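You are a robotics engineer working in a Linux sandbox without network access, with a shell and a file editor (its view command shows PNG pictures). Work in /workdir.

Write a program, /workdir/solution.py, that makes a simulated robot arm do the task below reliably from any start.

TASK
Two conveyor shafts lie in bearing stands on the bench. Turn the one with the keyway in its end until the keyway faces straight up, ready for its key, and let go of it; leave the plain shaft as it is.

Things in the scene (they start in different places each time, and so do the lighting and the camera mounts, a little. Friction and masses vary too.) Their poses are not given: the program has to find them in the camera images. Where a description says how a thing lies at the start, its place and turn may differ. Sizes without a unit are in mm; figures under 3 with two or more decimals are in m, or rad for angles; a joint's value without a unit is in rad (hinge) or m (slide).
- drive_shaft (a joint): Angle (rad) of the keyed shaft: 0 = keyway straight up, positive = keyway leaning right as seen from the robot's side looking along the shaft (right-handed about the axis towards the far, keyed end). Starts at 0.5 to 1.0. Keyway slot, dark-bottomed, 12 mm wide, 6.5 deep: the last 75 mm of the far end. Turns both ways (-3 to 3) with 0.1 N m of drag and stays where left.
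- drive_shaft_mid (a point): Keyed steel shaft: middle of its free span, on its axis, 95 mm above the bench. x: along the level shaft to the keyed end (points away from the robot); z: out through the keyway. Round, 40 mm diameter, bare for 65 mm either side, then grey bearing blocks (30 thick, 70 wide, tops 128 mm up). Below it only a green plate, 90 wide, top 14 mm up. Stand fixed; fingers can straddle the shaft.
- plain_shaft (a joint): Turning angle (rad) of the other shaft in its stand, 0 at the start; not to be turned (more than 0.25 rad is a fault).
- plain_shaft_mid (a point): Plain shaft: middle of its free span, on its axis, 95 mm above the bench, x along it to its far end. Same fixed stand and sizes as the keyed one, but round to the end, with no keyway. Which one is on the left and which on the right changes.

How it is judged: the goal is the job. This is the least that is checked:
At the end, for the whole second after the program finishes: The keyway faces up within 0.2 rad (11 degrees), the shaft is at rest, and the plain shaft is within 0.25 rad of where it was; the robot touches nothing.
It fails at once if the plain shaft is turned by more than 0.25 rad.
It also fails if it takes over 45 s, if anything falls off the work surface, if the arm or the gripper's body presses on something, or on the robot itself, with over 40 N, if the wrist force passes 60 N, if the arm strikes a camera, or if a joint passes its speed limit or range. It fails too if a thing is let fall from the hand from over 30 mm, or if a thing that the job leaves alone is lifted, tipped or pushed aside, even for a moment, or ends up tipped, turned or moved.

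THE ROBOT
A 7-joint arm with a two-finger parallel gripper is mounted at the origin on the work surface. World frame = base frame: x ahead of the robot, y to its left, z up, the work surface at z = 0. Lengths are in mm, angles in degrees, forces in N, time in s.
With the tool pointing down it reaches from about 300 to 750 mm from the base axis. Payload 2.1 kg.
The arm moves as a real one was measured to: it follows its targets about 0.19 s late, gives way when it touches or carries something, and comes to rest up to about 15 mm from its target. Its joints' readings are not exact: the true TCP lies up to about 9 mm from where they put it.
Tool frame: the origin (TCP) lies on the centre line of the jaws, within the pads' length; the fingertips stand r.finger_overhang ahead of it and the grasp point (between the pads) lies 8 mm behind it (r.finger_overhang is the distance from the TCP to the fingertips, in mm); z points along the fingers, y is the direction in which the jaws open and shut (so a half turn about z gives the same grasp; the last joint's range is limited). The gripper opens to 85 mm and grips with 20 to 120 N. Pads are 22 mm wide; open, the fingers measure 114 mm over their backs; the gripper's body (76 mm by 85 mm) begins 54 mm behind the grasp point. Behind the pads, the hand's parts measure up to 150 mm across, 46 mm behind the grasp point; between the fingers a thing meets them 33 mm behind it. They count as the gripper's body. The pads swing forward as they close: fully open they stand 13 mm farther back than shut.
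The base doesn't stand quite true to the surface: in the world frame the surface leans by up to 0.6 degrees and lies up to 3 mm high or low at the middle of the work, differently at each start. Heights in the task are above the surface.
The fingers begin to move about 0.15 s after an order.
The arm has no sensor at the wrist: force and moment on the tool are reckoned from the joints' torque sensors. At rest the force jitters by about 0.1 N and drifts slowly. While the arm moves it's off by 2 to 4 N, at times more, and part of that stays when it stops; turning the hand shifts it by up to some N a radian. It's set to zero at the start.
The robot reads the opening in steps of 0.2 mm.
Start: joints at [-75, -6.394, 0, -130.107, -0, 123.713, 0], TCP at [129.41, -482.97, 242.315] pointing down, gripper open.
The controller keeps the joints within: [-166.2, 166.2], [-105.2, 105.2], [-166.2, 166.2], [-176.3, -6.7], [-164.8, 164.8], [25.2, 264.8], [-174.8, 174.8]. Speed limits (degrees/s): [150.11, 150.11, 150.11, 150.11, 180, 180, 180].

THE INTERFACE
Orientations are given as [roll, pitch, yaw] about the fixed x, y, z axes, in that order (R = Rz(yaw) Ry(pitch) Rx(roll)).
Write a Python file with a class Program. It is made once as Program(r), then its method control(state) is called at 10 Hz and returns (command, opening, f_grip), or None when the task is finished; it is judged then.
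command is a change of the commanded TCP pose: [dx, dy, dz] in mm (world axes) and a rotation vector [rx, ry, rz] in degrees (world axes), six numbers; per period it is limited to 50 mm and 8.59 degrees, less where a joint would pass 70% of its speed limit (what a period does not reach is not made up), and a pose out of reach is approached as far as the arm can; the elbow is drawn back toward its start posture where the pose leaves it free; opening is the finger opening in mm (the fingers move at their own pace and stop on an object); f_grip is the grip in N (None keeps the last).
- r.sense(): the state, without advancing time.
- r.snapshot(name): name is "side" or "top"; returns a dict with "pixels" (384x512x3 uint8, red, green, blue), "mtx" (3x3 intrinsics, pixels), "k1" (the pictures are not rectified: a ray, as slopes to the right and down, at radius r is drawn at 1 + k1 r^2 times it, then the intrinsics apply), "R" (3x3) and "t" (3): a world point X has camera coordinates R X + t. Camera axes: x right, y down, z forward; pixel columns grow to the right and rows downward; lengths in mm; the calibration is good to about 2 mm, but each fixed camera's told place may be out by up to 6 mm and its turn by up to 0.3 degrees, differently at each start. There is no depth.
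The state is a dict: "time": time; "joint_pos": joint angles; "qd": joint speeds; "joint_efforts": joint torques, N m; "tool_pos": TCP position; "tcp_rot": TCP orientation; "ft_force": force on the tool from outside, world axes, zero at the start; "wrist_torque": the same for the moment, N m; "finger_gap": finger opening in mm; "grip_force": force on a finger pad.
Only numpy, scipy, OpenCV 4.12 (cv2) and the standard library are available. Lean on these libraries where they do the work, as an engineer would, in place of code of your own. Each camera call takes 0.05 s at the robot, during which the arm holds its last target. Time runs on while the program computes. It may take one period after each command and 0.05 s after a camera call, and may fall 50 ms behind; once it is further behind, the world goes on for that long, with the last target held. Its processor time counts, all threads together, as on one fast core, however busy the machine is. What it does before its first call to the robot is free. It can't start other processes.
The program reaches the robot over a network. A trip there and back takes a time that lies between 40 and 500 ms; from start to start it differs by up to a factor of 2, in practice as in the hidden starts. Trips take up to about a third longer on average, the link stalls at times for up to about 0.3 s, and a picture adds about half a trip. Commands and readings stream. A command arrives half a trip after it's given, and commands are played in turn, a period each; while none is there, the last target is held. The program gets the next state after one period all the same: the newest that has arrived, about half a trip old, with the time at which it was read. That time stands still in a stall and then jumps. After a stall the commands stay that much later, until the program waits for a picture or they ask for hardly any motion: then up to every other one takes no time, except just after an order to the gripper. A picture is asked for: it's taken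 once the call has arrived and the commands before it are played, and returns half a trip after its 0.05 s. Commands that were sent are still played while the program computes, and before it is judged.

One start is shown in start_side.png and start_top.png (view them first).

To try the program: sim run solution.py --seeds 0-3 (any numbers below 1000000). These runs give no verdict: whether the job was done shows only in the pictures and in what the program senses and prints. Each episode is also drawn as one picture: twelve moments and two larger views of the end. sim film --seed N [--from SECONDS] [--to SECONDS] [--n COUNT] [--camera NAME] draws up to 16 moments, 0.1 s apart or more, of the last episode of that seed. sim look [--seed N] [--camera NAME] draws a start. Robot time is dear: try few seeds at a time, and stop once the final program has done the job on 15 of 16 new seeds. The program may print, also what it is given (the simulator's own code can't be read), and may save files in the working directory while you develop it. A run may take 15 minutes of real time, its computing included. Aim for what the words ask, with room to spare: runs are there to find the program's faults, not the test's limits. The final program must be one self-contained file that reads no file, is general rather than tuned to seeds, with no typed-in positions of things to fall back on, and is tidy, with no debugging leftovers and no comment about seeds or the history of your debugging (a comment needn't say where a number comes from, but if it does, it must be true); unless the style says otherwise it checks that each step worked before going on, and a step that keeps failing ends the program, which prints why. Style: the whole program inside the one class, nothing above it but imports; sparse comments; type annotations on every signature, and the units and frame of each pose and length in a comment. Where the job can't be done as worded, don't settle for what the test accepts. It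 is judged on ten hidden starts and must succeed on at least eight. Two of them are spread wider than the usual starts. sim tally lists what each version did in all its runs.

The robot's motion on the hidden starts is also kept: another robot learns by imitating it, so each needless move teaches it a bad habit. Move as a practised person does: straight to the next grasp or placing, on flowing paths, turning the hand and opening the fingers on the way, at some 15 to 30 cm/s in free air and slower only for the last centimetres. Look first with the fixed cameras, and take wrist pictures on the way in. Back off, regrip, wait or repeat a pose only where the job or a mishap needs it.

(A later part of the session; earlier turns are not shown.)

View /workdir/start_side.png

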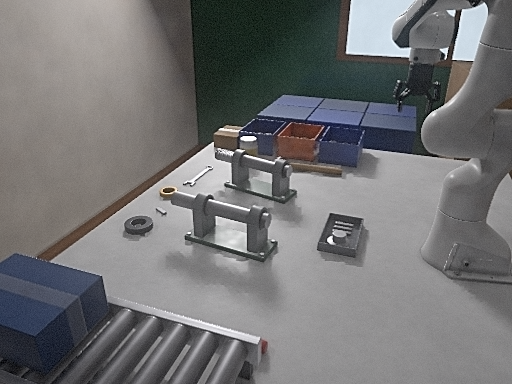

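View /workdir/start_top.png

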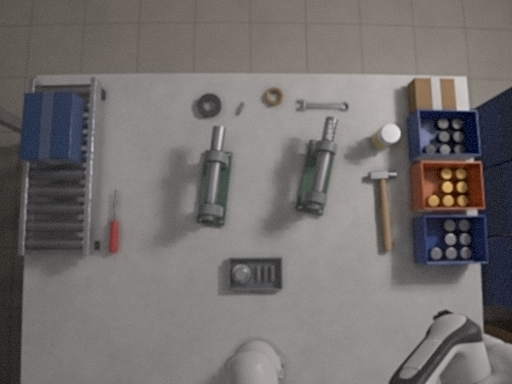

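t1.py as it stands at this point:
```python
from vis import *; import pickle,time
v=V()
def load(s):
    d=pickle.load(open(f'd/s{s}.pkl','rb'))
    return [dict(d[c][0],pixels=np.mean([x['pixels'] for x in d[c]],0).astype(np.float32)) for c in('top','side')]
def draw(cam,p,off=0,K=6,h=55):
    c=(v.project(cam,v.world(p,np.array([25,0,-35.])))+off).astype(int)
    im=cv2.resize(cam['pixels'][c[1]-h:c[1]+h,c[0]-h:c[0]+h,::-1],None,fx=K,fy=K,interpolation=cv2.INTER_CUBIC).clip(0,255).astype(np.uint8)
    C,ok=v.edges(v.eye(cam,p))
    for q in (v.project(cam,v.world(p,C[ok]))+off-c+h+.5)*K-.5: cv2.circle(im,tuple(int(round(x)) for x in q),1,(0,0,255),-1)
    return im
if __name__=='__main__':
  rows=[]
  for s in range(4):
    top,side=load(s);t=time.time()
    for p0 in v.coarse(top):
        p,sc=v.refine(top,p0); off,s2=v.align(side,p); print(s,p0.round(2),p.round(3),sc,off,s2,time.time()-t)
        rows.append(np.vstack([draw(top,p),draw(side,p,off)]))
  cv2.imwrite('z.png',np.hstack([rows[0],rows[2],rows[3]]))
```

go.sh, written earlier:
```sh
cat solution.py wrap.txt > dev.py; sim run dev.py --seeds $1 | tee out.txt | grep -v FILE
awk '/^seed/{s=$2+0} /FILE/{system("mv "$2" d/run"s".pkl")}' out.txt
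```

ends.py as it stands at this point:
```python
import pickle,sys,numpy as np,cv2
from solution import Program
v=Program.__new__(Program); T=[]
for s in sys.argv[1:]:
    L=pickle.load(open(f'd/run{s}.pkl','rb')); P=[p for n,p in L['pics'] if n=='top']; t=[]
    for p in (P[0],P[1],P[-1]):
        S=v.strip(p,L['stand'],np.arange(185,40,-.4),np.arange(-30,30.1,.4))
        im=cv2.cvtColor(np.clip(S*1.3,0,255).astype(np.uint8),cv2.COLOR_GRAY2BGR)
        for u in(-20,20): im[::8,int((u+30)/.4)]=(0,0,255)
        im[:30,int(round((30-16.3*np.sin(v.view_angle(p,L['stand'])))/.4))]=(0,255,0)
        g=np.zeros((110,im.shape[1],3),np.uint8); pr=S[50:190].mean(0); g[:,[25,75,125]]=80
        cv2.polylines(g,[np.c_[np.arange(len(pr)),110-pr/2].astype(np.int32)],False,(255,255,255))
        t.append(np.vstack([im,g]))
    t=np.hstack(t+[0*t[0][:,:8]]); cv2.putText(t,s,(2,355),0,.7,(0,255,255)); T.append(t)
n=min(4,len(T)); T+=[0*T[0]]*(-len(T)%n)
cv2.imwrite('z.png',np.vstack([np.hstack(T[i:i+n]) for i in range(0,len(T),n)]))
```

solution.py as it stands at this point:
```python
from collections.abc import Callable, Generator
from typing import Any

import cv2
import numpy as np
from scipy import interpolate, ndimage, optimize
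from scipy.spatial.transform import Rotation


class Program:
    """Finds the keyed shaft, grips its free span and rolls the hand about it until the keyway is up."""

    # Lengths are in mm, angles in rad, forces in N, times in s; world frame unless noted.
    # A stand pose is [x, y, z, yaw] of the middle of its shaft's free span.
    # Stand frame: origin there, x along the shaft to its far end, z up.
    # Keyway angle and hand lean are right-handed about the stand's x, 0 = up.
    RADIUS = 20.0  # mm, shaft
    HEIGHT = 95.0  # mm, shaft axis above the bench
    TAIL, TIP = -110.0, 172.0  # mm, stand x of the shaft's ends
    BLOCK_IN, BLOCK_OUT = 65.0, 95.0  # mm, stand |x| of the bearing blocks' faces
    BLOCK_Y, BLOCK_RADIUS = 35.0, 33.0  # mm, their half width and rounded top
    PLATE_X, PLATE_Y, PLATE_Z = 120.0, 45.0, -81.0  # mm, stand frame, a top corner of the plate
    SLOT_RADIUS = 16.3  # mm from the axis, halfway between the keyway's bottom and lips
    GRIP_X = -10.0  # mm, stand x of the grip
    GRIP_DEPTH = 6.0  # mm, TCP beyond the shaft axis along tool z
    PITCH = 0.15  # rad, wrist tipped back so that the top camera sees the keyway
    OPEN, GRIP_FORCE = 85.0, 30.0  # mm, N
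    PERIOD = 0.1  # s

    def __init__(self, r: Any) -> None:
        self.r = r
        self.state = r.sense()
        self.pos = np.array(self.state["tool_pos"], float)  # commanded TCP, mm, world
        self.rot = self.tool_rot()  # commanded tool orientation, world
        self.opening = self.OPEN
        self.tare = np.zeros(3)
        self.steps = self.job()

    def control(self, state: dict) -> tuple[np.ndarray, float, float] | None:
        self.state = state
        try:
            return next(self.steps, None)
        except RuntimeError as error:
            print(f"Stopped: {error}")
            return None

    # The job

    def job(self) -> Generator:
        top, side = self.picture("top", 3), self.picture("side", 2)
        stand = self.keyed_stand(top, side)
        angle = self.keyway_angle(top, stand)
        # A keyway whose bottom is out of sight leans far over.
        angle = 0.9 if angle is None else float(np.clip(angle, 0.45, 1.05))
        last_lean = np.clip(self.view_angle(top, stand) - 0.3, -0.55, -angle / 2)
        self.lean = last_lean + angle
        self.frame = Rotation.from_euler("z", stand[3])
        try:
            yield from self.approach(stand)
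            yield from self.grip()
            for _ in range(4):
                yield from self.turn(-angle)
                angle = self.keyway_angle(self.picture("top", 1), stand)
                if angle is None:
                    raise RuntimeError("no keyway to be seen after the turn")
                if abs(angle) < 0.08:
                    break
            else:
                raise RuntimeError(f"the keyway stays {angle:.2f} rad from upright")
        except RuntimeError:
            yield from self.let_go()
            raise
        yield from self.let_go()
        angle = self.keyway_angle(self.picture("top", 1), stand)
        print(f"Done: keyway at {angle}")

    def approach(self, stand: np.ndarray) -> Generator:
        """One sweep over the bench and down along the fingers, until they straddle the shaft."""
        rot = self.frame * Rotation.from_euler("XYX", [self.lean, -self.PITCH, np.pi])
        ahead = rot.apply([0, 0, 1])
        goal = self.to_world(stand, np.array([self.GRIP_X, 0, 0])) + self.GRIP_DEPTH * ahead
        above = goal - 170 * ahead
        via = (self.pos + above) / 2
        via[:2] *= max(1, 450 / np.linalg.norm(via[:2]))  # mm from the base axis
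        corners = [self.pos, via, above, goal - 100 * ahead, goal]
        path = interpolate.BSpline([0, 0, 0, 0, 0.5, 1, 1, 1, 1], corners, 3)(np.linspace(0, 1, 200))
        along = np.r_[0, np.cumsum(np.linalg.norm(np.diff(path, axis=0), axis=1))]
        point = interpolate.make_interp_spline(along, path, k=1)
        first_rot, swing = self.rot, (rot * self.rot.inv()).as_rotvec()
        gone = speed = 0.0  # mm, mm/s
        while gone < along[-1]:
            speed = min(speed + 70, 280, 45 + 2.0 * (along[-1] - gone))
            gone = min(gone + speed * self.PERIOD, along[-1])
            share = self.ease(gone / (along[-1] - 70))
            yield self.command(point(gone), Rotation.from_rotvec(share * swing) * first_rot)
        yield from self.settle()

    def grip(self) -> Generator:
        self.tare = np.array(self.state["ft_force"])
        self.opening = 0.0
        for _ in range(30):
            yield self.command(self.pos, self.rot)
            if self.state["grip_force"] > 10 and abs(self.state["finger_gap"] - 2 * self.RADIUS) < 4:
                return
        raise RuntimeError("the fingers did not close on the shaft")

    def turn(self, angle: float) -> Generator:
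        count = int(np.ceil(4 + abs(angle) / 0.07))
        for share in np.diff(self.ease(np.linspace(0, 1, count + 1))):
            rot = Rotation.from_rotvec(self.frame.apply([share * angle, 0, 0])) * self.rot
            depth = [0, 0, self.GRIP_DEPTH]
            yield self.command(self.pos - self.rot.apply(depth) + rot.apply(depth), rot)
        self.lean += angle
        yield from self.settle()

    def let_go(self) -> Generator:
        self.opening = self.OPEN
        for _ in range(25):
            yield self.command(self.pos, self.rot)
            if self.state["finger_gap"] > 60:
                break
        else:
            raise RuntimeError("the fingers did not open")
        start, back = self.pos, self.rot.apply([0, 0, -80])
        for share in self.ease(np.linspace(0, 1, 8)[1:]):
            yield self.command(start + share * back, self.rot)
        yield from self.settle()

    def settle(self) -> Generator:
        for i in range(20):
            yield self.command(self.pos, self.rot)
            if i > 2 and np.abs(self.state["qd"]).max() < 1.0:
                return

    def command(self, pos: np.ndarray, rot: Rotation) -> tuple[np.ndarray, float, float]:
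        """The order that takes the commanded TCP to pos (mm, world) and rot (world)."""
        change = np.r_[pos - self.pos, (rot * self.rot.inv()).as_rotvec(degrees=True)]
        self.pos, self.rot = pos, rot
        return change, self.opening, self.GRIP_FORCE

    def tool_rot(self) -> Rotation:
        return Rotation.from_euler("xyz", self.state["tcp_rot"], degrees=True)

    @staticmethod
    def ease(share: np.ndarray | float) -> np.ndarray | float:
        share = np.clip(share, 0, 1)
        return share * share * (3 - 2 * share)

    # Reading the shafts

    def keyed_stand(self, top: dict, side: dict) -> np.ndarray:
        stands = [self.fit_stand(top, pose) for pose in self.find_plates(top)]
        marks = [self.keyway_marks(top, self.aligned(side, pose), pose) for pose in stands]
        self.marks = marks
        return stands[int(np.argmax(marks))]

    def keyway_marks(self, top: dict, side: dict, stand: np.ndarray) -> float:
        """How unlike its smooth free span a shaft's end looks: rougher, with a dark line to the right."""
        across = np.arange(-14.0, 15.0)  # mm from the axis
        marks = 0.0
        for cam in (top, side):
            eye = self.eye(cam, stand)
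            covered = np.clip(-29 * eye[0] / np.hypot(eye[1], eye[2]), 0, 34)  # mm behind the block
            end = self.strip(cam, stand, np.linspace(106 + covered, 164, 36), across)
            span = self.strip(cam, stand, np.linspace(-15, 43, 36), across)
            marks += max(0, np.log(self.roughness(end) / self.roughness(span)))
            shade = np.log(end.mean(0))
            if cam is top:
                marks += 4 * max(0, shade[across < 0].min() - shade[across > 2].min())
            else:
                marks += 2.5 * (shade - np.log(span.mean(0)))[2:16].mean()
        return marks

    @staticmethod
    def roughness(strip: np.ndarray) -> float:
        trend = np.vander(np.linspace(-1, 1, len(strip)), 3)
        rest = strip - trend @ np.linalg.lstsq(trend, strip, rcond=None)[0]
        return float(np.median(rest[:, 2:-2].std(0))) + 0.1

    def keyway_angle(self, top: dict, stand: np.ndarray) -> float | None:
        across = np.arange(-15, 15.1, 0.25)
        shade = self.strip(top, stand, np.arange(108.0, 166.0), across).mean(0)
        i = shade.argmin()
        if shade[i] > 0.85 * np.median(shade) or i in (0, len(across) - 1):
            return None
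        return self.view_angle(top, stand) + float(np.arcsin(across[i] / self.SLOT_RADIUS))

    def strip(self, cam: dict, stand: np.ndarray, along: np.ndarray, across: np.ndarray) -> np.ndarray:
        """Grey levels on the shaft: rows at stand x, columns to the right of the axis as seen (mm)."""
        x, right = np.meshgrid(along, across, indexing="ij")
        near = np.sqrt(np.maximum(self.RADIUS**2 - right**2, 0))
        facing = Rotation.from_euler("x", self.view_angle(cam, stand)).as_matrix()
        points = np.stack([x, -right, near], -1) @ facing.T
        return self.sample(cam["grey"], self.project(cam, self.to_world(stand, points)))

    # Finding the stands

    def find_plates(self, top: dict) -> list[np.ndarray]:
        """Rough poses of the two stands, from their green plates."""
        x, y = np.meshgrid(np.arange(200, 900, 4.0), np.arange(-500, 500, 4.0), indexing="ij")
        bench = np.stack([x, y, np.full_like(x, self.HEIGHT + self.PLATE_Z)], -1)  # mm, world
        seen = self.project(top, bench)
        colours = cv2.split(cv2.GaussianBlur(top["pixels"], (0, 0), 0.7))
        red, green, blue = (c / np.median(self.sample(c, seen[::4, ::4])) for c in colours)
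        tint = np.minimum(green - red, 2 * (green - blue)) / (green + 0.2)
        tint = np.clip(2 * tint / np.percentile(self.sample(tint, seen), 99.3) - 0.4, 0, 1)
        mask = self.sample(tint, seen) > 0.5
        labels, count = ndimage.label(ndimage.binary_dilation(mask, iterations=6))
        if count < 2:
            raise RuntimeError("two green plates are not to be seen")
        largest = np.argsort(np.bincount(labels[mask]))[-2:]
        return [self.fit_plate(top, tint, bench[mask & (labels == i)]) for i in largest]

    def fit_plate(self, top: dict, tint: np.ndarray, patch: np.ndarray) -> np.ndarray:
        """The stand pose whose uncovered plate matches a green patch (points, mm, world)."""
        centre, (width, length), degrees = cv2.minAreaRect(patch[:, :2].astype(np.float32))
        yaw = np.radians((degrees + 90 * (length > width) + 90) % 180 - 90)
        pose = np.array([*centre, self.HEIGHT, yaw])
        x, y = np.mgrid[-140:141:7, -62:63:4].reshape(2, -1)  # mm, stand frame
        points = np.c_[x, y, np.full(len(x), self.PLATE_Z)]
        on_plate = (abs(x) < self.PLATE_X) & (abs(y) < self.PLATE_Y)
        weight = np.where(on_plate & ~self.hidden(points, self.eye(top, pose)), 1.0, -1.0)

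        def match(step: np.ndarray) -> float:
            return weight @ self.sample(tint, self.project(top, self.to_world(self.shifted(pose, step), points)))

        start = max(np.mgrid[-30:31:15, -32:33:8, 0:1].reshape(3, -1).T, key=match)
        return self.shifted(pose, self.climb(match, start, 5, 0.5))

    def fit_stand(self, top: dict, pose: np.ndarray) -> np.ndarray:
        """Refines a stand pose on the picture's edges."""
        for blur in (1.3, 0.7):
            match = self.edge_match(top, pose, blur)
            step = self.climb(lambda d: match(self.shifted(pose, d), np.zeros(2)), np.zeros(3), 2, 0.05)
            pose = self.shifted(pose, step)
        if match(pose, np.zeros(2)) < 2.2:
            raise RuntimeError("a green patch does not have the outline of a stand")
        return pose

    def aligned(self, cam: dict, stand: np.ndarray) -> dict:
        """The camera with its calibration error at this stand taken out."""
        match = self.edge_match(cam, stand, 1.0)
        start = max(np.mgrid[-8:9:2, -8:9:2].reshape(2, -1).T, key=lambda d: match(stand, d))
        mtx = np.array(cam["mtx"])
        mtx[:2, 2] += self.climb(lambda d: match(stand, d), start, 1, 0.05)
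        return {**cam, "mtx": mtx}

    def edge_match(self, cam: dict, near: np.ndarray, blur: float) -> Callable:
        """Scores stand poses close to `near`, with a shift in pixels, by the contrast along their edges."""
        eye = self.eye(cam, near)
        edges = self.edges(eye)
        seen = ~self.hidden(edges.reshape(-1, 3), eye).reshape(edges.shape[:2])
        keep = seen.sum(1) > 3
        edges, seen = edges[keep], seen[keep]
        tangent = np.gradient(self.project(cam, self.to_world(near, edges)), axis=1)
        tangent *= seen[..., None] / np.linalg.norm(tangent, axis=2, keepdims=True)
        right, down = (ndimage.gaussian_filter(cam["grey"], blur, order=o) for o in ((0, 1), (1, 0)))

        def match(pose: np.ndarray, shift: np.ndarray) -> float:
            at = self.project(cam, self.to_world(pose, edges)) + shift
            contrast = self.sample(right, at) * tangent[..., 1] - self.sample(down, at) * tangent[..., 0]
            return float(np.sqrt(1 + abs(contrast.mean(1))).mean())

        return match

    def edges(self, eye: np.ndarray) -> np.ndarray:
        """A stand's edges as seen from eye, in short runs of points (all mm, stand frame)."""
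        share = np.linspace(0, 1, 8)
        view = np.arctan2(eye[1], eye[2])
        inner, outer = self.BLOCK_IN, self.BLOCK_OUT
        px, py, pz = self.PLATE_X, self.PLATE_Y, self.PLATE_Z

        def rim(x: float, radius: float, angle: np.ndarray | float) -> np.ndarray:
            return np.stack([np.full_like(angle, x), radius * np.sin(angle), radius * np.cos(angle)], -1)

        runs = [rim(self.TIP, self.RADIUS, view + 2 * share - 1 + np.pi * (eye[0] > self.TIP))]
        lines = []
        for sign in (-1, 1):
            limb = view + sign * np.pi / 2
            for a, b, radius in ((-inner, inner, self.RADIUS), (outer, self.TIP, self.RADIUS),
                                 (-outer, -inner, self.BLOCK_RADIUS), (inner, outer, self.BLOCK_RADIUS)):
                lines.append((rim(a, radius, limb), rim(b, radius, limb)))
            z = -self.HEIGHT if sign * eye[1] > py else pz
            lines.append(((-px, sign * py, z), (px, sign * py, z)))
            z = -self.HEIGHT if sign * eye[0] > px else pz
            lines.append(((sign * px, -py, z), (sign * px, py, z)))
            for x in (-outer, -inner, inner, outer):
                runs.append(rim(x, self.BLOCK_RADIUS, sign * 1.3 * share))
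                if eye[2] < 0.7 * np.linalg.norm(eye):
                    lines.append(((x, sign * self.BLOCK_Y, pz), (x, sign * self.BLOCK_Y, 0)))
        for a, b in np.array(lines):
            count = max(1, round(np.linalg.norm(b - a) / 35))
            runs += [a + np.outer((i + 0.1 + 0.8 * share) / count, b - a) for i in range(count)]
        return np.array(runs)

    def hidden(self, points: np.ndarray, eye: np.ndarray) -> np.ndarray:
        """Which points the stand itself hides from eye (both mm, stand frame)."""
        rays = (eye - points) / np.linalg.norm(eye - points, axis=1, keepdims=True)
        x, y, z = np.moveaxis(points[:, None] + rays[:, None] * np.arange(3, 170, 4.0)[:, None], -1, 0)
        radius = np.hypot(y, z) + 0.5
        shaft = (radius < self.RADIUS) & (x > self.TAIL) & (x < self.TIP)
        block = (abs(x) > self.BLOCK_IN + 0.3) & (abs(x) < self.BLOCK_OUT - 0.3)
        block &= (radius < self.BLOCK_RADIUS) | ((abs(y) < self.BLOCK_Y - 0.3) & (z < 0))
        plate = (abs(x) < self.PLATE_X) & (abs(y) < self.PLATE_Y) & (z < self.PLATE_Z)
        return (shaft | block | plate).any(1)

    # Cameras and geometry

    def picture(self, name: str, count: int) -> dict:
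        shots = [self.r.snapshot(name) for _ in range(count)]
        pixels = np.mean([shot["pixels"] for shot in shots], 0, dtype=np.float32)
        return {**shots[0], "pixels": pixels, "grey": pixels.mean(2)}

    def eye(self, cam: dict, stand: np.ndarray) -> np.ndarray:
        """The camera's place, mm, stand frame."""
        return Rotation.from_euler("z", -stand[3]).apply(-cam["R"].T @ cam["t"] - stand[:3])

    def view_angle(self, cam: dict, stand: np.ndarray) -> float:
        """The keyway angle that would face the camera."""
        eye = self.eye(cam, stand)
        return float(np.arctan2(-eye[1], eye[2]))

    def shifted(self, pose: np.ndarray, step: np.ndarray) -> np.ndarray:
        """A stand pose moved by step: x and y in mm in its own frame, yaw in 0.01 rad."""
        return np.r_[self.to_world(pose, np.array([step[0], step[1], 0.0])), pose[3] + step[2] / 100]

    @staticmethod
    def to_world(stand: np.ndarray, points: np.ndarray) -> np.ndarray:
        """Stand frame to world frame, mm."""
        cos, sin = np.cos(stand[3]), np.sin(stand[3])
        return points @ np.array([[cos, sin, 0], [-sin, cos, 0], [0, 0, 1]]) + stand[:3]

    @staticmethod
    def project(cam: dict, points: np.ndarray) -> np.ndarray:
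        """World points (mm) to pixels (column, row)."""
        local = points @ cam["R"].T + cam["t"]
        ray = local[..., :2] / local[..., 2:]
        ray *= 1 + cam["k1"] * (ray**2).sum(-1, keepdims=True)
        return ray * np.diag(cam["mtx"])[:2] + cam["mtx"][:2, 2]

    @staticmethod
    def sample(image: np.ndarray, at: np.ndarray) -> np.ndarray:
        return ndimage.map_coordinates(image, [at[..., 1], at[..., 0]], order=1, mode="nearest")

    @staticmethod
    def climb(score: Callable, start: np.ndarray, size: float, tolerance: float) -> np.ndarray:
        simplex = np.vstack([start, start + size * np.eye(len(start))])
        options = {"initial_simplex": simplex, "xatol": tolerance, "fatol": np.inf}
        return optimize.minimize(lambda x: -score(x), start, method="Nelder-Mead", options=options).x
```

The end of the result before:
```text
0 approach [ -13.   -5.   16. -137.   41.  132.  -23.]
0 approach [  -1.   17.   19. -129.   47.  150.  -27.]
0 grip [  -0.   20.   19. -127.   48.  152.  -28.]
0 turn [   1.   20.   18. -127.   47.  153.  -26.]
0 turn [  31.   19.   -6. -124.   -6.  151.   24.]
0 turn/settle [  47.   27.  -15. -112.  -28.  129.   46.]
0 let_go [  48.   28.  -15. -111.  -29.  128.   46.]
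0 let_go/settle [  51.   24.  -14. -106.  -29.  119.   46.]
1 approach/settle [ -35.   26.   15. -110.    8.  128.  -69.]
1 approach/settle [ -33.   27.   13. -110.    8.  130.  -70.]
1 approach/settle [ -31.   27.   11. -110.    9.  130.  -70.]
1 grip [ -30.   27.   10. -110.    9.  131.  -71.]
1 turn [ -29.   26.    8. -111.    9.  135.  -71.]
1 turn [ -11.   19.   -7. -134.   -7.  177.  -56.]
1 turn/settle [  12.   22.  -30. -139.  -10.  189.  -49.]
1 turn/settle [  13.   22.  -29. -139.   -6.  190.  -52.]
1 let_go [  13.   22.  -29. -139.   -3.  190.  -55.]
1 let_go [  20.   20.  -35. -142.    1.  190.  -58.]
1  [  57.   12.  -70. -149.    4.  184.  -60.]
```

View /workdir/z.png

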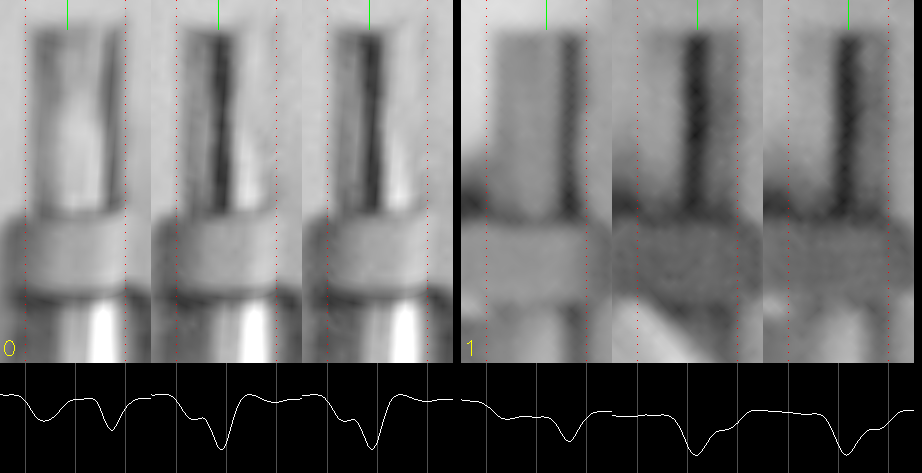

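```bash
cd /workdir; cat > kin.py <<'E'
import numpy as np,pickle
from scipy.spatial.transform import Rotation as R
np.set_printoptions(precision=2,suppress=True,linewidth=170)
a=[0,0,0,82.5,-82.5,0,88];d=[333,0,316,0,384,0,0];al=np.radians([0,-90,90,90,-90,90,90])
def fk(q,L):
    T=np.eye(4);O=[];Z=[]
    for i in range(7):
        c,s,ca,sa=np.cos(q[i]),np.sin(q[i]),np.cos(al[i]),np.sin(al[i])
        T=T@np.array([[c,-s,0,a[i]],[s*ca,c*ca,-sa,-sa*d[i]],[s*sa,c*sa,ca,ca*d[i]],[0,0,0,1]]);O.append(T[:3,3]);Z.append(T[:3,2])
    p=T[:3,3]+L*T[:3,2];O=np.array(O);Z=np.array(Z)
    return p,T[:3,:3],np.vstack([np.cross(Z,p-O).T/1000,Z.T]),O
q0=np.radians([-75,-6.394,0,-130.107,0,123.713,0]); L=fk(q0,0)[0][2]-242.315
if __name__=='__main__':
    print(L)
    for l in pickle.load(open('d/run1.pkl','rb'))['log'][::12]:
        p,M,J,O=fk(np.radians(l['joint_pos']),L); print(p-l['tool_pos'],R.from_matrix(M).as_euler('xyz',degrees=True)-l['tcp_rot'],np.linalg.svd(J)[1][-1])
E
python3 kin.py
cat > t5.py <<'E'
import pickle,numpy as np
from solution import Program
from t1 import load
np.set_printoptions(precision=2,suppress=True,linewidth=170)
v=Program.__new__(Program)
from scipy import ndimage
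for gam in(1,2.2):
  print(gam)
  for s in range(4):
    top,_=load(s); top['grey']=255*(top['pixels'].mean(2)/255)**gam
    for p in v.find_plates(top):
        p=v.fit_stand(top,p); o=[]
        for xs,r in((np.arange(125,165.),20),(np.arange(70,91.),33),(np.arange(-50,50.),20),(np.arange(-90,-70.),33)):
            for k in(-1,1):
                u=k*r+np.arange(-5,5,.1); g=ndimage.gaussian_filter1d(v.strip(top,p,xs,u).mean(0),6,order=1); o.append(u[abs(g).argmax()])
        print(s,p[:2],p[3].round(3),np.array(o))
E
python3 t5.py
```

```text
269.40003790005187
[-0.  0. -0.] [-0.  0.  0.] 0.2109082816669575
[ 0.  0. -0.] [-0.  0.  0.] 0.21084262555268377
[ 0.  0. -0.] [-0.  0.  0.] 0.17384027089026266
[-0.  0. -0.] [-0.  0.  0.] 0.17849611052015224
[-0.  0. -0.] [-0.  0.  0.] 0.179518052968826
[ 0.  0. -0.] [-0.  0.  0.] 0.17901802569328668
[ 0. -0. -0.] [-0.  0. -0.] 0.10496499945235317
[ 0. -0. -0.] [-0.  0.  0.] 0.10921652592664573
[ 0. -0. -0.] [-0.  0.  0.] 0.1096211577719578
[ 0. -0. -0.] [-0.  0.  0.] 0.0419712189749602
1
0 [560.86 249.72] 0.095 [-17.9  17.7 -29.6  29.2 -21.2  16.4 -29.3  34.7]
0 [ 636.77 -127.84] 0.054 [-16.4  17.3 -36.7  35.4 -18.4  18.8 -28.9  36.3]
1 [427.38 257.3 ] -0.008 [-19.4  16.8 -33.6  33.1 -20.3  18.7 -33.9  34.4]
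1 [ 582.3  -170.39] 0.776 [-17.2  16.7 -33.   33.2 -21.   21.2 -33.7  31.4]
2 [497.17 171.71] -0.231 [-16.4  17.9 -29.7  35.2 -17.7  17.1 -31.5  36.6]
2 [604.05 -82.18] -0.11 [-18.7  20.5 -37.   35.8 -20.6  17.4 -35.8  36.7]
3 [444.89 210.02] 0.043 [-16.2  18.  -29.2  28.8 -21.4  17.7 -29.2  35.8]
3 [ 595.44 -267.63] 0.094 [-17.2  18.7 -31.2  34.8 -16.1  20.9 -37.   31.1]
2.2
0 [562.84 252.44] 0.075 [-18.6  17.7 -30.6  29.9 -23.7  17.6 -35.   28.9]
0 [ 636.67 -127.51] 0.057 [-16.4  17.9 -36.9  36.2 -18.1  18.4 -28.9  36.3]
1 [426.88 258.63] -0.013 [-18.9  17.4 -32.8  34.  -24.   20.5 -32.3  36. ]
1 [ 582.27 -170.51] 0.775 [-18.   17.3 -33.3  33.4 -20.7  21.7 -33.8  32.5]
2 [500.62 174.87] -0.264 [-16.8  17.6 -36.7  36.2 -23.8  20.5 -30.   29.3]
2 [604.54 -81.72] -0.112 [-19.1  20.9 -36.9  36.2 -20.3  16.7 -35.   35.1]
3 [444.81 210.27] 0.046 [-16.   18.5 -29.8  29.  -21.2  17.9 -29.4  35.8]
3 [ 595.43 -267.43] 0.093 [-17.8  20.2 -31.2  35.  -16.1  20.8 -37.   30.9]
```

```bash
cd /workdir; cat > t6.py <<'E'
import pickle,numpy as np
from solution import Program
from scipy import ndimage
from multiprocessing import Pool
np.set_printoptions(precision=2,suppress=True,linewidth=170)
v=Program.__new__(Program); A=pickle.load(open('A.pkl','rb'))
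def job(s):
  out=[]
  top=dict(A[s][0]['top']); G=top['pixels'].mean(2); top['grey']=G; m=np.median(G[100:260,150:360])
  for p0 in v.find_plates(top):
    r=[]
    for g in (G,np.minimum(G,m),np.minimum(G,.85*m),120*np.log(G+10),120*np.log(np.minimum(G,m)+10),np.minimum(top['pixels'][...,0],m)):
        try:p=v.fit_stand(dict(top,grey=g),p0)
        except RuntimeError: r.append(np.nan);continue
        o=[];c=[]
        for k in(-1,1):
            u=k*19+np.arange(-6,6,.1); d=k*ndimage.gaussian_filter1d(np.median(v.strip(top,p,np.arange(125,165.),u),0),6,order=1); o.append(u[d.argmax()]);c.append(d.max()*10)
        r.append(np.mean(o) if min(c)>3.5 else np.nan)
    out.append(r)
  return out
X=np.vstack(Pool(4).map(job,range(140))); X=X[~np.isnan(X).any(1)];print(len(X),X.mean(0),X.std(0),np.percentile(abs(X),[50,90,98],axis=0),sep='\n')
E
OMP_NUM_THREADS=1 python3 t6.py
cat > t7.py <<'E'
from kin import *
from multiprocessing import Pool
P=[o['p'] for a in pickle.load(open('A.pkl','rb')) for o in a]; cam=np.array([360,10,1275.])
def go(q,p,M,n):
    p0,M0,_,_=fk(q,L); rv=R.from_matrix(M@M0.T).as_rotvec(); sm=9; mx=0
    for i in range(1,n+1):
        pt=p0+(p-p0)*i/n; Mt=R.from_rotvec(rv*i/n).as_matrix()@M0; qq=q
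        for k in range(2):
            pc,Mc,J,O=fk(q,L); e=np.r_[(pt-pc)/1000,R.from_matrix(Mt@Mc.T).as_rotvec()]; Ji=J.T@np.linalg.inv(J@J.T+1e-4*np.eye(6))
            q=q+Ji@e+(k==0)*.02*(np.eye(7)-Ji@J)@(q0-q)
        sm=min(sm,np.linalg.svd(J)[1][-1]); mx=max(mx,abs(q-qq).max())
    return q,sm,np.degrees(mx)*10
def old(st,eye,ang):
    return np.clip(np.arctan2(-eye[1],eye[2])-.3,-.55,-ang/2),.15
def half(st,eye,ang): return -ang/2,.15
def half0(st,eye,ang): return -ang/2,0
def opt(st,eye,ang,r0=560,w=250):
    lean,pitch=np.mgrid[-.7:.11:.05,-.2:.31:.05].reshape(2,-1); F=R.from_euler('z',st[3]); cost=2*pitch**2
    for l in(lean+ang,lean):
        up=R.from_euler('XY',np.c_[l,-pitch]).apply([0,0,1])
        reach=np.linalg.norm((F.apply(270*up)+st[:3])[:,:2],axis=1)
        cost=cost+l**2+((reach-r0)/150)**4*.4
    e=np.array([115,0,20.]); ray=(eye-e)/np.linalg.norm(eye-e)
    gap=np.linalg.norm(np.cross(380*up-e,ray),axis=1)
    cost+=(np.maximum(0,125-gap)/20)**2
    i=cost.argmin(); return lean[i],pitch[i]
def job(a):
    rule,st,ang=a; F=R.from_euler('z',st[3]); eye=F.inv().apply(cam-st[:3]); ll,pitch=rule(st,eye,ang)
    g=st[:3]+F.apply([-10,0,0]); M=[(F*R.from_euler('XYX',[l,-pitch,np.pi])).as_matrix() for l in(ll+ang,ll)]
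    ab=g-150*M[0][:,2]; via=(ab+fk(q0,L)[0])/2; via[:2]*=max(1,450/np.linalg.norm(via[:2]))
    q,_,_=go(q0,via,R.from_matrix([M[0],fk(q0,L)[1]]).mean().as_matrix(),8);q,_,_=go(q,ab,M[0],8); q,s0,_=go(q,g,M[0],5); q,s1,m1=go(q,g,M[1],int(ang/.07)); O=fk(q,L)[3]
    t=np.linspace(0,1,10)[:,None]; up=-M[1][:,2]
    B=np.vstack([g+up*(150+200*t),O[3]+(O[4]-O[3])*t]); e=st[:3]+F.apply([115,0,20]); ray=(cam-e)/np.linalg.norm(cam-e)
    clr=np.linalg.norm(np.cross(B-e,ray),axis=1).min()
    q,s2,m2=go(q,g+70*up,M[1],6)
    return min(s0,s1,s2),m1,m2,clr,ll,ll+ang,pitch
for rule in(old,half,half0,opt):
    X=np.array(Pool(4).map(job,[(rule,p,a) for p in P for a in(.55,1.0)])); print(rule.__name__);print(np.percentile(X,[0,2,10,50,90,98,100],axis=0))
E
OMP_NUM_THREADS=1 python3 t7.py
```

```text
228
[0.48 0.19 0.12 0.35 0.09 0.12]
[1.63 1.32 1.33 1.66 1.29 1.3 ]
[[0.82 0.82 0.85 0.85 0.85 0.85]
 [2.62 2.   2.2  2.92 1.97 2.  ]
 [4.72 3.35 3.32 4.62 3.27 3.3 ]]
old
[[  0.01  39.52  11.53  93.55  -0.55   0.     0.15]
 [  0.03  46.87  12.17 104.38  -0.55   0.01   0.15]
 [  0.06  54.39  12.77 111.16  -0.51   0.08   0.15]
 [  0.14  79.88  15.01 127.71  -0.5    0.36   0.15]
 [  0.17 165.99  32.08 149.85  -0.28   0.5    0.15]
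 [  0.18 282.64  73.42 163.53  -0.28   0.5    0.15]
 [  0.19 553.44 332.69 176.54  -0.28   0.5    0.15]]
half
[[  0.01  39.52  11.53  57.49  -0.5    0.28   0.15]
 [  0.03  46.91  12.17  79.03  -0.5    0.28   0.15]
 [  0.06  54.92  12.81  93.63  -0.5    0.28   0.15]
 [  0.14  79.34  15.07 126.05  -0.39   0.39   0.15]
 [  0.17 158.34  30.91 149.56  -0.28   0.5    0.15]
 [  0.18 252.68  60.19 163.53  -0.28   0.5    0.15]
 [  0.19 553.44 122.23 176.54  -0.28   0.5    0.15]]
half0
[[  0.    32.33  11.17  18.82  -0.5    0.28   0.  ]
 [  0.05  37.22  11.93  39.02  -0.5    0.28   0.  ]
 [  0.09  43.6   12.65  59.37  -0.5    0.28   0.  ]
 [  0.14  60.38  14.37 104.82  -0.39   0.39   0.  ]
 [  0.18  99.08  24.28 132.32  -0.28   0.5    0.  ]
 [  0.19 144.89  46.3  144.98  -0.28   0.5    0.  ]
 [  0.2  245.97 274.38 159.35  -0.28   0.5    0.  ]]
opt
[[  0.01  49.35  11.69  83.12  -0.7   -0.05  -0.2 ]
 [  0.06  51.66  12.21  95.8   -0.65   0.05  -0.15]
 [  0.1   54.81  12.79 100.8   -0.55   0.1   -0.05]
 [  0.16  66.33  14.42 115.46  -0.45   0.4    0.05]
 [  0.18  99.11  20.61 136.96  -0.25   0.55   0.2 ]
 [  0.19 159.67  27.48 144.42  -0.1    0.7    0.3 ]
 [  0.2  848.94 458.36 167.94   0.05   0.85   0.3 ]]
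```

```bash
cd /workdir; python3 - <<'E'
s=open('t7.py').read(); s=s[:s.index('for rule in')]+'''
from functools import partial
for r0 in (560,590,620):
    J=[(partial(opt,r0=r0),p,a) for p in P for a in(.55,1.0)]
    X=np.array(Pool(4).map(job,J)); print(r0);print(np.percentile(X,[0,2,50,98,100],axis=0))
    for i in np.argsort(-X[:,1])[:6]: print(J[i][1:],X[i])
'''
open('t8.py','w').write(s)
E
OMP_NUM_THREADS=1 python3 t8.py
```

```text
560
[[  0.01  49.35  11.69  83.12  -0.7   -0.05  -0.2 ]
 [  0.06  51.66  12.21  95.8   -0.65   0.05  -0.15]
 [  0.16  66.33  14.42 115.46  -0.45   0.4    0.05]
 [  0.19 159.67  27.48 144.42  -0.1    0.7    0.3 ]
 [  0.2  848.94 458.36 167.94   0.05   0.85   0.3 ]]
(array([662.98, 207.78,  95.  ,  -0.56]), 1.0) [  0.02 848.94  13.58 144.42  -0.15   0.85   0.25]
(array([638.92, 242.64,  95.  ,  -0.63]), 1.0) [  0.02 430.95 458.36 145.54  -0.15   0.85   0.2 ]
(array([660.74,  23.04,  95.  ,  -0.96]), 1.0) [  0.04 343.63  14.82 129.81  -0.2    0.8    0.15]
(array([575.41, 151.15,  95.  ,  -0.9 ]), 1.0) [  0.04 285.68  17.89 135.43  -0.35   0.65   0.  ]
(array([615.37, 183.85,  95.  ,  -0.64]), 1.0) [  0.04 265.7   15.45 141.49  -0.25   0.75   0.15]
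(array([584.14, 212.06,  95.  ,  -0.63]), 1.0) [  0.04 257.65  16.23 142.74  -0.3    0.7    0.1 ]
590
[[  0.02  43.28  11.45  83.12  -0.7    0.    -0.2 ]
 [  0.08  46.47  11.89  90.83  -0.6    0.05  -0.2 ]
 [  0.15  61.32  14.27 110.71  -0.45   0.4    0.  ]
 [  0.19 125.33  26.97 142.21  -0.1    0.65   0.25]
 [  0.2  418.33  32.1  151.67   0.1    0.9    0.3 ]]
(array([638.92, 242.64,  95.  ,  -0.63]), 1.0) [  0.02 418.33  14.71 142.32  -0.2    0.8    0.15]
(array([595.47, 282.08,  95.  ,  -0.65]), 1.0) [  0.03 391.13  16.61 139.66  -0.25   0.75   0.05]
(array([660.74,  23.04,  95.  ,  -0.96]), 1.0) [  0.06 225.67  15.82 127.13  -0.25   0.75   0.1 ]
(array([662.98, 207.78,  95.  ,  -0.56]), 1.0) [  0.04 211.1   14.73 144.83  -0.25   0.75   0.2 ]
(array([ 622.77, -257.43,   95.  ,    0.75]), 1.0) [  0.08 182.62  31.48 148.16  -0.7    0.3    0.15]
(array([707.69, 126.14,  95.  ,  -0.59]), 1.0) [  0.07 167.19  13.11 138.17  -0.2    0.8    0.25]
620
[[  0.04  39.6   11.25  74.6   -0.7    0.    -0.2 ]
 [  0.08  41.67  11.92  84.15  -0.64   0.    -0.2 ]
 [  0.15  57.2   14.07 105.25  -0.5    0.4    0.  ]
 [  0.19  91.49  27.11 139.88   0.04   0.65   0.2 ]
 [  0.2  274.26  47.03 146.12   0.1    1.1    0.25]]
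(array([ 622.77, -257.43,   95.  ,    0.75]), 1.0) [  0.04 274.26  25.53 134.97  -0.7    0.3    0.05]
(array([638.92, 242.64,  95.  ,  -0.63]), 1.0) [  0.05 217.97  18.12 143.54  -0.3    0.7    0.1 ]
(array([660.74,  23.04,  95.  ,  -0.96]), 1.0) [  0.08 163.81  21.82 129.51  -0.35   0.65   0.05]
(array([662.98, 207.78,  95.  ,  -0.56]), 1.0) [  0.07 157.5   16.18 142.59  -0.3    0.7    0.15]
(array([714.71, -98.32,  95.  ,   0.74]), 1.0) [  0.09 147.92  25.23 145.37  -0.7    0.3    0.25]
(array([595.47, 282.08,  95.  ,  -0.65]), 1.0) [  0.08 147.1   27.02 141.26  -0.35   0.65   0.  ]
```

```bash
cd /workdir; python3 - <<'E'
s=open('solution.py').read()
a=s.index('    GRIP_X =');b=s.index('    def command(')
s=s[:a]+'''    GRIP_X = -8.0  # mm, stand x of the grip
    GRIP_DEPTH = 8.0  # mm, TCP beyond the shaft axis along tool z
    OPEN, GRIP_FORCE = 85.0, 30.0  # mm, N
    PERIOD = 0.1  # s
    AIM, ACCEPT = 0.07, 0.13  # rad from upright: while held, after letting go

    def __init__(self, r: Any) -> None:
        self.r = r
        self.state = r.sense()
        self.pos = np.array(self.state["tool_pos"], float)  # commanded TCP, mm, world
        self.rot = self.tool_rot()  # commanded tool orientation, world
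        self.sag = np.zeros(3)  # measured less commanded TCP in free air, mm, world
        self.opening = self.OPEN
        self.steps = self.job()

    def control(self, state: dict) -> tuple[np.ndarray, float, float] | None:
        self.state = state
        try:
            return next(self.steps, None)
        except RuntimeError as error:
            print(f"Stopped: {error}")
            return None

    # The job

    def job(self) -> Generator:
        top, side = self.picture("top", 3), self.picture("side", 2)
        stand = self.keyed_stand(top, side)
        angle = self.keyway_angle(top, stand)
        # A keyway whose bottom is out of sight leans far over.
        angle = 0.9 if angle is None else float(np.clip(angle, 0.5, 1.0))
        for attempt in range(2):
            rot = self.hand_pose(top, stand, angle)
            goal = self.to_world(stand, np.array([self.GRIP_X, 0, 0])) + rot.apply([0, 0, self.GRIP_DEPTH])
            yield from self.approach(goal, rot, 80 if attempt else 170)
            try:
                yield from self.grip(goal)
                yield from self.turn_upright(stand, angle)
            except RuntimeError:
                yield from self.let_go()
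                raise
            yield from self.let_go()
            angle = self.look(stand)
            if abs(angle) < self.ACCEPT:
                print(f"Done: the keyway is seen {angle:+.2f} rad from upright")
                return
        raise RuntimeError(f"the keyway moves to {angle:+.2f} rad on letting go")

    def hand_pose(self, top: dict, stand: np.ndarray, angle: float) -> Rotation:
        """The gripping orientation (world) that keeps the wrist in easy reach and ends with the keyway in sight."""
        lean, pitch = np.mgrid[-0.6:0.41:0.025, -0.2:0.31:0.025].reshape(2, -1)  # after the turn
        cost = 2 * pitch**2 + 100 * np.maximum(0, lean + angle - 0.7) ** 2
        for roll in (lean + angle, lean):
            up = Rotation.from_euler("XY", np.c_[roll, -pitch]).apply([0, 0, 1])
            reach = np.linalg.norm(self.to_world(stand, 270 * up)[:, :2], axis=1)  # mm, wrist from base axis
            cost += roll**2 + 0.4 * ((reach - 610) / 150) ** 4
        slot = np.array([115, 0, self.RADIUS])  # mm, stand frame
        sight = self.eye(top, stand) - slot
        room = np.linalg.norm(np.cross(380 * up - slot, sight), axis=1) / np.linalg.norm(sight)  # mm
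        best = np.argmin(cost + (np.maximum(0, 130 - room) / 20) ** 2)
        tilt = Rotation.from_euler("XYX", [lean[best] + angle, -pitch[best], np.pi])
        return Rotation.from_euler("z", stand[3]) * tilt

    def approach(self, goal: np.ndarray, rot: Rotation, lift: float) -> Generator:
        """One sweep to goal (TCP, mm, world), coming in along the fingers from `lift` mm away."""
        ahead = rot.apply([0, 0, 1])
        above = goal - lift / -ahead[2] * ahead
        via = (self.pos + above) / 2
        via[:2] *= max(1, 450 / np.linalg.norm(via[:2]))  # mm from the base axis
        corners = [self.pos, via, above, goal - 0.65 * lift * ahead, goal]
        path = interpolate.BSpline([0, 0, 0, 0, 0.5, 1, 1, 1, 1], corners, 3)(np.linspace(0, 1, 200))
        along = np.r_[0, np.cumsum(np.linalg.norm(np.diff(path, axis=0), axis=1))]  # mm
        point = interpolate.make_interp_spline(along, path, k=1)
        first_rot, swing = self.rot, (rot * self.rot.inv()).as_rotvec()
        turning = along[-1] - 0.4 * lift  # mm of the path over which the hand turns
        cruise = min(280, 0.9 * turning / (np.linalg.norm(swing) + 1e-6))  # mm/s
        sent = [self.pos]
        gone = speed = 0.0  # mm, mm/s
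        while gone < along[-1]:
            speed = min(speed + 70, cruise, 45 + 2 * (along[-1] - gone))
            gone = min(gone + speed * self.PERIOD, along[-1])
            tcp = self.state["tool_pos"]
            if np.linalg.norm(tcp - goal) < 0.5 * lift:
                off = min(tcp - np.array(sent), key=np.linalg.norm)
                self.sag += 0.3 * (off - (off @ ahead) * ahead - self.sag)
            turned = Rotation.from_rotvec(self.ease(gone / turning) * swing)
            yield self.command(point(gone) - self.sag, turned * first_rot)
            sent.append(self.pos)

    def grip(self, goal: np.ndarray) -> Generator:
        """Closes on the shaft with the TCP at goal (mm, world); the arm gives way to centre itself."""
        ahead = self.rot.apply([0, 0, 1])

        def short() -> float:
            return (goal - self.state["tool_pos"]) @ ahead

        def holding() -> bool:
            return self.state["grip_force"] > 15 and abs(self.state["finger_gap"] - 2 * self.RADIUS) < 3

        for _ in range(3):
            yield from self.wait(lambda: short() < 15, 10)
            self.opening = 0.0
            if (yield from self.wait(holding, 25)) and short() < 12:
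                return
            missing = np.clip(short(), 5, 12)  # mm
            yield from self.open_fingers()
            yield from self.slide(missing * ahead, 4)
        raise RuntimeError("the fingers do not get hold of the shaft")

    def turn_upright(self, stand: np.ndarray, angle: float) -> Generator:
        axis = np.array([np.cos(stand[3]), np.sin(stand[3]), 0])
        total = 0.0
        for _ in range(4):
            yield from self.turn(-angle * axis)
            total += angle
            angle = self.look(stand)
            if abs(angle) < self.AIM:
                return
            if abs(total + angle) > 1.5:
                break
        raise RuntimeError(f"the keyway stays {angle:+.2f} rad from upright")

    def turn(self, swing: np.ndarray) -> Generator:
        """Rolls the hand about the held shaft by a rotation vector (rad, world)."""
        depth = [0, 0, self.GRIP_DEPTH]
        first_rot, pivot, centring = self.rot, self.pos - self.rot.apply(depth), self.pushed_aside()
        count = int(np.ceil(3 + np.linalg.norm(swing) / 0.06))
        for share in self.ease(np.arange(1, count + 1) / count):
            rot = Rotation.from_rotvec(share * swing) * first_rot
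            yield self.command(pivot + share * centring + rot.apply(depth), rot)
            if np.linalg.norm(self.state["ft_force"]) > 40:
                raise RuntimeError("something blocks the hand as it turns")
        yield from self.wait(lambda: (self.tool_rot() * self.rot.inv()).magnitude() < 0.045, 8)

    def let_go(self) -> Generator:
        yield from self.open_fingers()
        start, back = np.array(self.state["tool_pos"]), self.tool_rot().apply([0, 0, -1])
        yield from self.slide(70 * back, 6)
        if not (yield from self.wait(lambda: (self.state["tool_pos"] - start) @ back > 45, 20)):
            raise RuntimeError("the hand does not come clear of the shaft")

    def open_fingers(self) -> Generator:
        self.opening = self.OPEN
        yield from self.slide(self.pushed_aside(), 1)
        if not (yield from self.wait(lambda: self.state["finger_gap"] > 50, 25)):
            raise RuntimeError("the fingers do not open")

    def pushed_aside(self) -> np.ndarray:
        """How far the shaft holds the hand off its target along the jaws, mm, world."""
        jaws = self.tool_rot().apply([0, 1, 0])
        return ((self.state["tool_pos"] - self.pos - self.sag) @ jaws) * jaws

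    def slide(self, way: np.ndarray, count: int) -> Generator:
        """Moves the TCP by way (mm, world) in count periods."""
        start = self.pos
        for share in self.ease(np.arange(1, count + 1) / count):
            yield self.command(start + share * way, self.rot)

    def wait(self, done: Callable[[], bool], count: int) -> Generator:
        """Holds the target until done, for at most count periods; returns whether it came true."""
        for _ in range(count):
            if done():
                break
            yield self.command(self.pos, self.rot)
        return done()

'''+s[b:]
s=s.replace("        self.marks = marks\n","""        if abs(marks[0] - marks[1]) < 0.1:
            raise RuntimeError("the keyed shaft cannot be told from the plain one")
""")
a=s.index('    def keyway_angle');b=s.index('    def strip(')
s=s[:a]+'''    def look(self, stand: np.ndarray) -> float:
        for count in (1, 3):
            angle = self.keyway_angle(self.picture("top", count), stand)
            if angle is not None:
                return angle
        raise RuntimeError("the keyway is not to be seen")

    def keyway_angle(self, top: dict, stand: np.ndarray) -> float | None:
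        """The angle told by the dark stripe along the shaft's end, or None without one."""
        across = np.arange(-22, 22.1, 0.25)  # mm from the axis
        strip = self.strip(top, stand, np.arange(110.0, 166.0), across)
        shade = stats.trim_mean(strip, 0.2, axis=0)
        dips, found = signal.find_peaks(-np.log(shade + 5), prominence=0.08, wlen=65)
        depth = found["prominences"] * (abs(across[dips]) < 15.5) / shade[dips]
        if not depth.any():
            return None
        dip = dips[depth.argmax()]
        # Each flank is read halfway up to its own shoulder, as the two are lit unequally.
        middle = across[dip]
        for sign in (-1, 1):
            flank = np.maximum.accumulate(shade[dip::sign][:33])
            middle += sign * np.interp((flank[0] + flank[-1]) / 2, flank, 0.25 * np.arange(len(flank))) / 2
        return self.view_angle(top, stand) + float(np.arcsin(np.clip(middle / self.SLOT_RADIUS, -1, 1)))

'''+s[b:]
s=s.replace("import interpolate, ndimage, optimize","import interpolate, ndimage, optimize, signal, stats")
s=s.replace('''picture's edges."""
''','''picture's edges, with the highlights cut off."""
        top = {**top, "grey": np.minimum(top["grey"], np.percentile(top["grey"], 65))}
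''')
s=s.replace("0.9 if angle is None else","0.9 if angle is None or angle < 0 else")
open('solution.py','w').write(s)
E
cat > t9.py <<'E'
import pickle,numpy as np
from solution import Program
v=Program.__new__(Program); A=pickle.load(open('A.pkl','rb')); M=[];G=[]
for a in A:
    top=dict(a[0]['top']); top['grey']=top['pixels'].mean(2); m=[];ps=[]
    for o in a:
        side=dict(o['side']); side['grey']=side['pixels'].mean(2); p=v.fit_stand(top,o['p']); ps.append(p)
        m.append(v.keyway_marks(top,v.aligned(side,p),p))
    M.append(m); G.append(v.keyway_angle(top,ps[np.argmax(m)]))
M=np.array(M); d=M[:,0]-M[:,1]; print([(int(i),M[i].round(2).tolist()) for i in np.argsort(abs(d))[:10]])
print(G.count(None),np.sort([g for g in G if g is not None]).round(2))
E
python3 t9.py
cat > summ.py <<'E'
import pickle,sys,numpy as np
from scipy.spatial.transform import Rotation as R
from solution import Program as P
np.set_printoptions(formatter={'float':lambda x:'%6.1f'%x},linewidth=200)
for s in sys.argv[1:]:
    L=pickle.load(open(f'd/run{s}.pkl','rb')); st=L['stand']; g=P.to_world(st,np.array([P.GRIP_X,0,0])); lg=L['log']
    T=[l for l in lg if 'turn' in l['ph']]+[l for l in lg if 'let_go' in l['ph']][:2]; o=[]
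    for l in (T[0],T[-1]):
        m=R.from_euler('xyz',l['tcp_rot'],degrees=True); u=(R.from_euler('z',-st[3])*m).apply([0,0,-1])
        o+=[m.inv().apply(l['tool_pos']-g),'lean %.2f pitch %.2f'%(np.arctan2(-u[1],u[2]),-u[0])]
    print(s,*o,'gap %.1f'%T[0]['finger_gap'],[a and round(a,2) for a in L['ang']])
E
sh go.sh 2-5; python3 summ.py 0 1 2 3 4 5; python3 ends.py 2 3 4 5
```

View /workdir/z.png

```text
[(21, [0.64, 0.51]), (15, [0.77, 0.35]), (18, [0.04, 0.55]), (53, [0.37, 1.03]), (74, [0.37, 1.21]), (92, [0.71, 1.67]), (98, [0.39, 1.36]), (135, [1.63, 0.44]), (97, [1.65, 0.42]), (58, [0.19, 1.45])]
4 [-1.29 -1.28 -1.27 -1.24 -1.21 -1.18 -1.18 -1.16 -1.15 -1.14 -1.12 -1.11
 -1.08 -1.07 -1.05 -1.05 -1.04 -1.04 -1.03 -1.03 -1.01 -1.01 -1.   -1.
 -0.98 -0.97 -0.96 -0.96 -0.95 -0.94 -0.93 -0.93 -0.91 -0.9  -0.89 -0.86
 -0.84 -0.84 -0.73 -0.7  -0.67 -0.36  0.48  0.53  0.54  0.55  0.56  0.59
  0.59  0.62  0.63  0.64  0.64  0.64  0.65  0.67  0.68  0.68  0.7   0.7
  0.7   0.71  0.71  0.71  0.72  0.73  0.74  0.76  0.78  0.79  0.79  0.81
  0.82  0.82  0.83  0.83  0.83  0.83  0.83  0.84  0.84  0.84  0.84  0.85
  0.85  0.86  0.87  0.87  0.88  0.88  0.9   0.9   0.91  0.91  0.92  0.93
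  0.93  0.94  0.94  0.95  0.95  0.96  0.96  0.96  0.96  0.96  0.98  1.
  1.    1.    1.01  1.01  1.02  1.02  1.04  1.04  1.05  1.06  1.07  1.07
  1.07  1.07  1.1   1.11  1.11  1.13  1.13  1.13  1.17  1.17  1.18  1.18
  1.19  1.26  1.27  1.29]
seed 2: ran (11.85 s, 0.08 s of it while the program computed)
  peaks (forces smoothed over 0.04 s; joint_speed as a share of its limit): {'wrist_N': 11.2, 'joint_speed': 0.31}
  printed:
    stand [ 4.9665e+02  1.7073e+02  9.5000e+01 -2.3000e-01] marks 3.39
    stand [ 6.0376e+02 -8.2440e+01  9.5000e+01 -1.1000e-01] marks 0.47
    t 0.0 angle 1.2240425741634298
    t 7.7 angle 0.15875638041793327
    t 8.8 angle 0.007897263129167165
    t 10.2 angle -0.008267611448569273
    Done: the keyway is seen -0.01 rad from upright
seed 3: ran (11.48 s, 0.09 s of it while the program computed)
  peaks (forces smoothed over 0.04 s; joint_speed as a share of its limit): {'wrist_N': 11.75, 'joint_speed': 0.31}
  printed:
    stand [4.4382e+02 2.0698e+02 9.5000e+01 2.0000e-02] marks 0.49
    stand [ 5.9532e+02 -2.6938e+02  9.5000e+01  1.1000e-01] marks 3.06
    t 0.0 angle 0.9153720845424946
    t 7.1 angle -0.1871477770180846
    t 8.3 angle -0.003216426899772973
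    t 9.8 angle 0.0003774847771438883
    Done: the keyway is seen +0.00 rad from upright
seed 4: ran (11.55 s, 0.09 s of it while the program computed)
  peaks (forces smoothed over 0.04 s; joint_speed as a share of its limit): {'wrist_N': 9.56, 'joint_speed': 0.29}
  printed:
    stand [ 6.1016e+02  1.3043e+02  9.5000e+01 -9.0000e-02] marks 3.06
    stand [ 5.4690e+02 -1.6201e+02  9.5000e+01 -2.3000e-01] marks 0.37
    t 0.0 angle 0.976352847164747
    t 8.3 angle -0.04627340508273098
    t 10.0 angle -0.03967519393627636
    Done: the keyway is seen -0.04 rad from upright
seed 5: ran (11.21 s, 0.09 s of it while the program computed)
  peaks (forces smoothed over 0.04 s; joint_speed as a share of its limit): {'wrist_N': 11.3, 'joint_speed': 0.35}
  printed:
    stand [ 4.5913e+02  2.3024e+02  9.5000e+01 -3.6000e-01] marks 0.29
    stand [ 4.1275e+02 -2.4667e+02  9.5000e+01 -6.0000e-02] marks 2.72
    t 0.0 angle -1.0843772402173881
    t 6.7 angle 0.24034160579468625
    t 8.1 angle -0.0034687089166344776
    t 9.6 angle -0.0018547618438414237
    Done: the keyway is seen -0.00 rad from upright
seed 2 drawn, picture: /workdir/pics/film_10_2.png
seed 3 drawn, picture: /workdir/pics/film_10_3.png
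seed 4 drawn, picture: /workdir/pics/film_10_4.png
seed 5 drawn, picture: /workdir/pics/film_10_5.png
4 run
0 [  -8.1    9.1    3.1] lean 0.51 pitch 0.14 [  -6.9    9.6   10.9] lean -0.51 pitch 0.14 gap 39.3 [1.29, 0.07, 0.06]
1 [  -4.7   15.7    3.7] lean 0.13 pitch 0.15 [  -2.0   11.5   10.5] lean -0.55 pitch 0.14 gap 39.1 [0.71, -0.02, -0.04]
2 [  -1.0   10.7    7.0] lean 0.44 pitch -0.19 [   3.6    7.1   15.4] lean -0.68 pitch -0.17 gap 39.3 [1.22, 0.16, 0.01, -0.01]
3 [  -0.7    9.6    5.8] lean 0.35 pitch 0.10 [   1.5    4.3    8.1] lean -0.38 pitch 0.11 gap 39.1 [0.92, -0.19, -0.0, 0.0]
4 [  -1.2    6.3    5.5] lean 0.49 pitch 0.01 [   1.2    5.8    8.6] lean -0.45 pitch 0.02 gap 39.1 [0.98, -0.05, -0.04]
5 [  -2.5   11.0    4.3] lean 0.31 pitch -0.19 [   1.6    1.6    9.1] lean -0.79 pitch -0.18 gap 39.1 [-1.08, 0.24, -0.0, -0.0]
```

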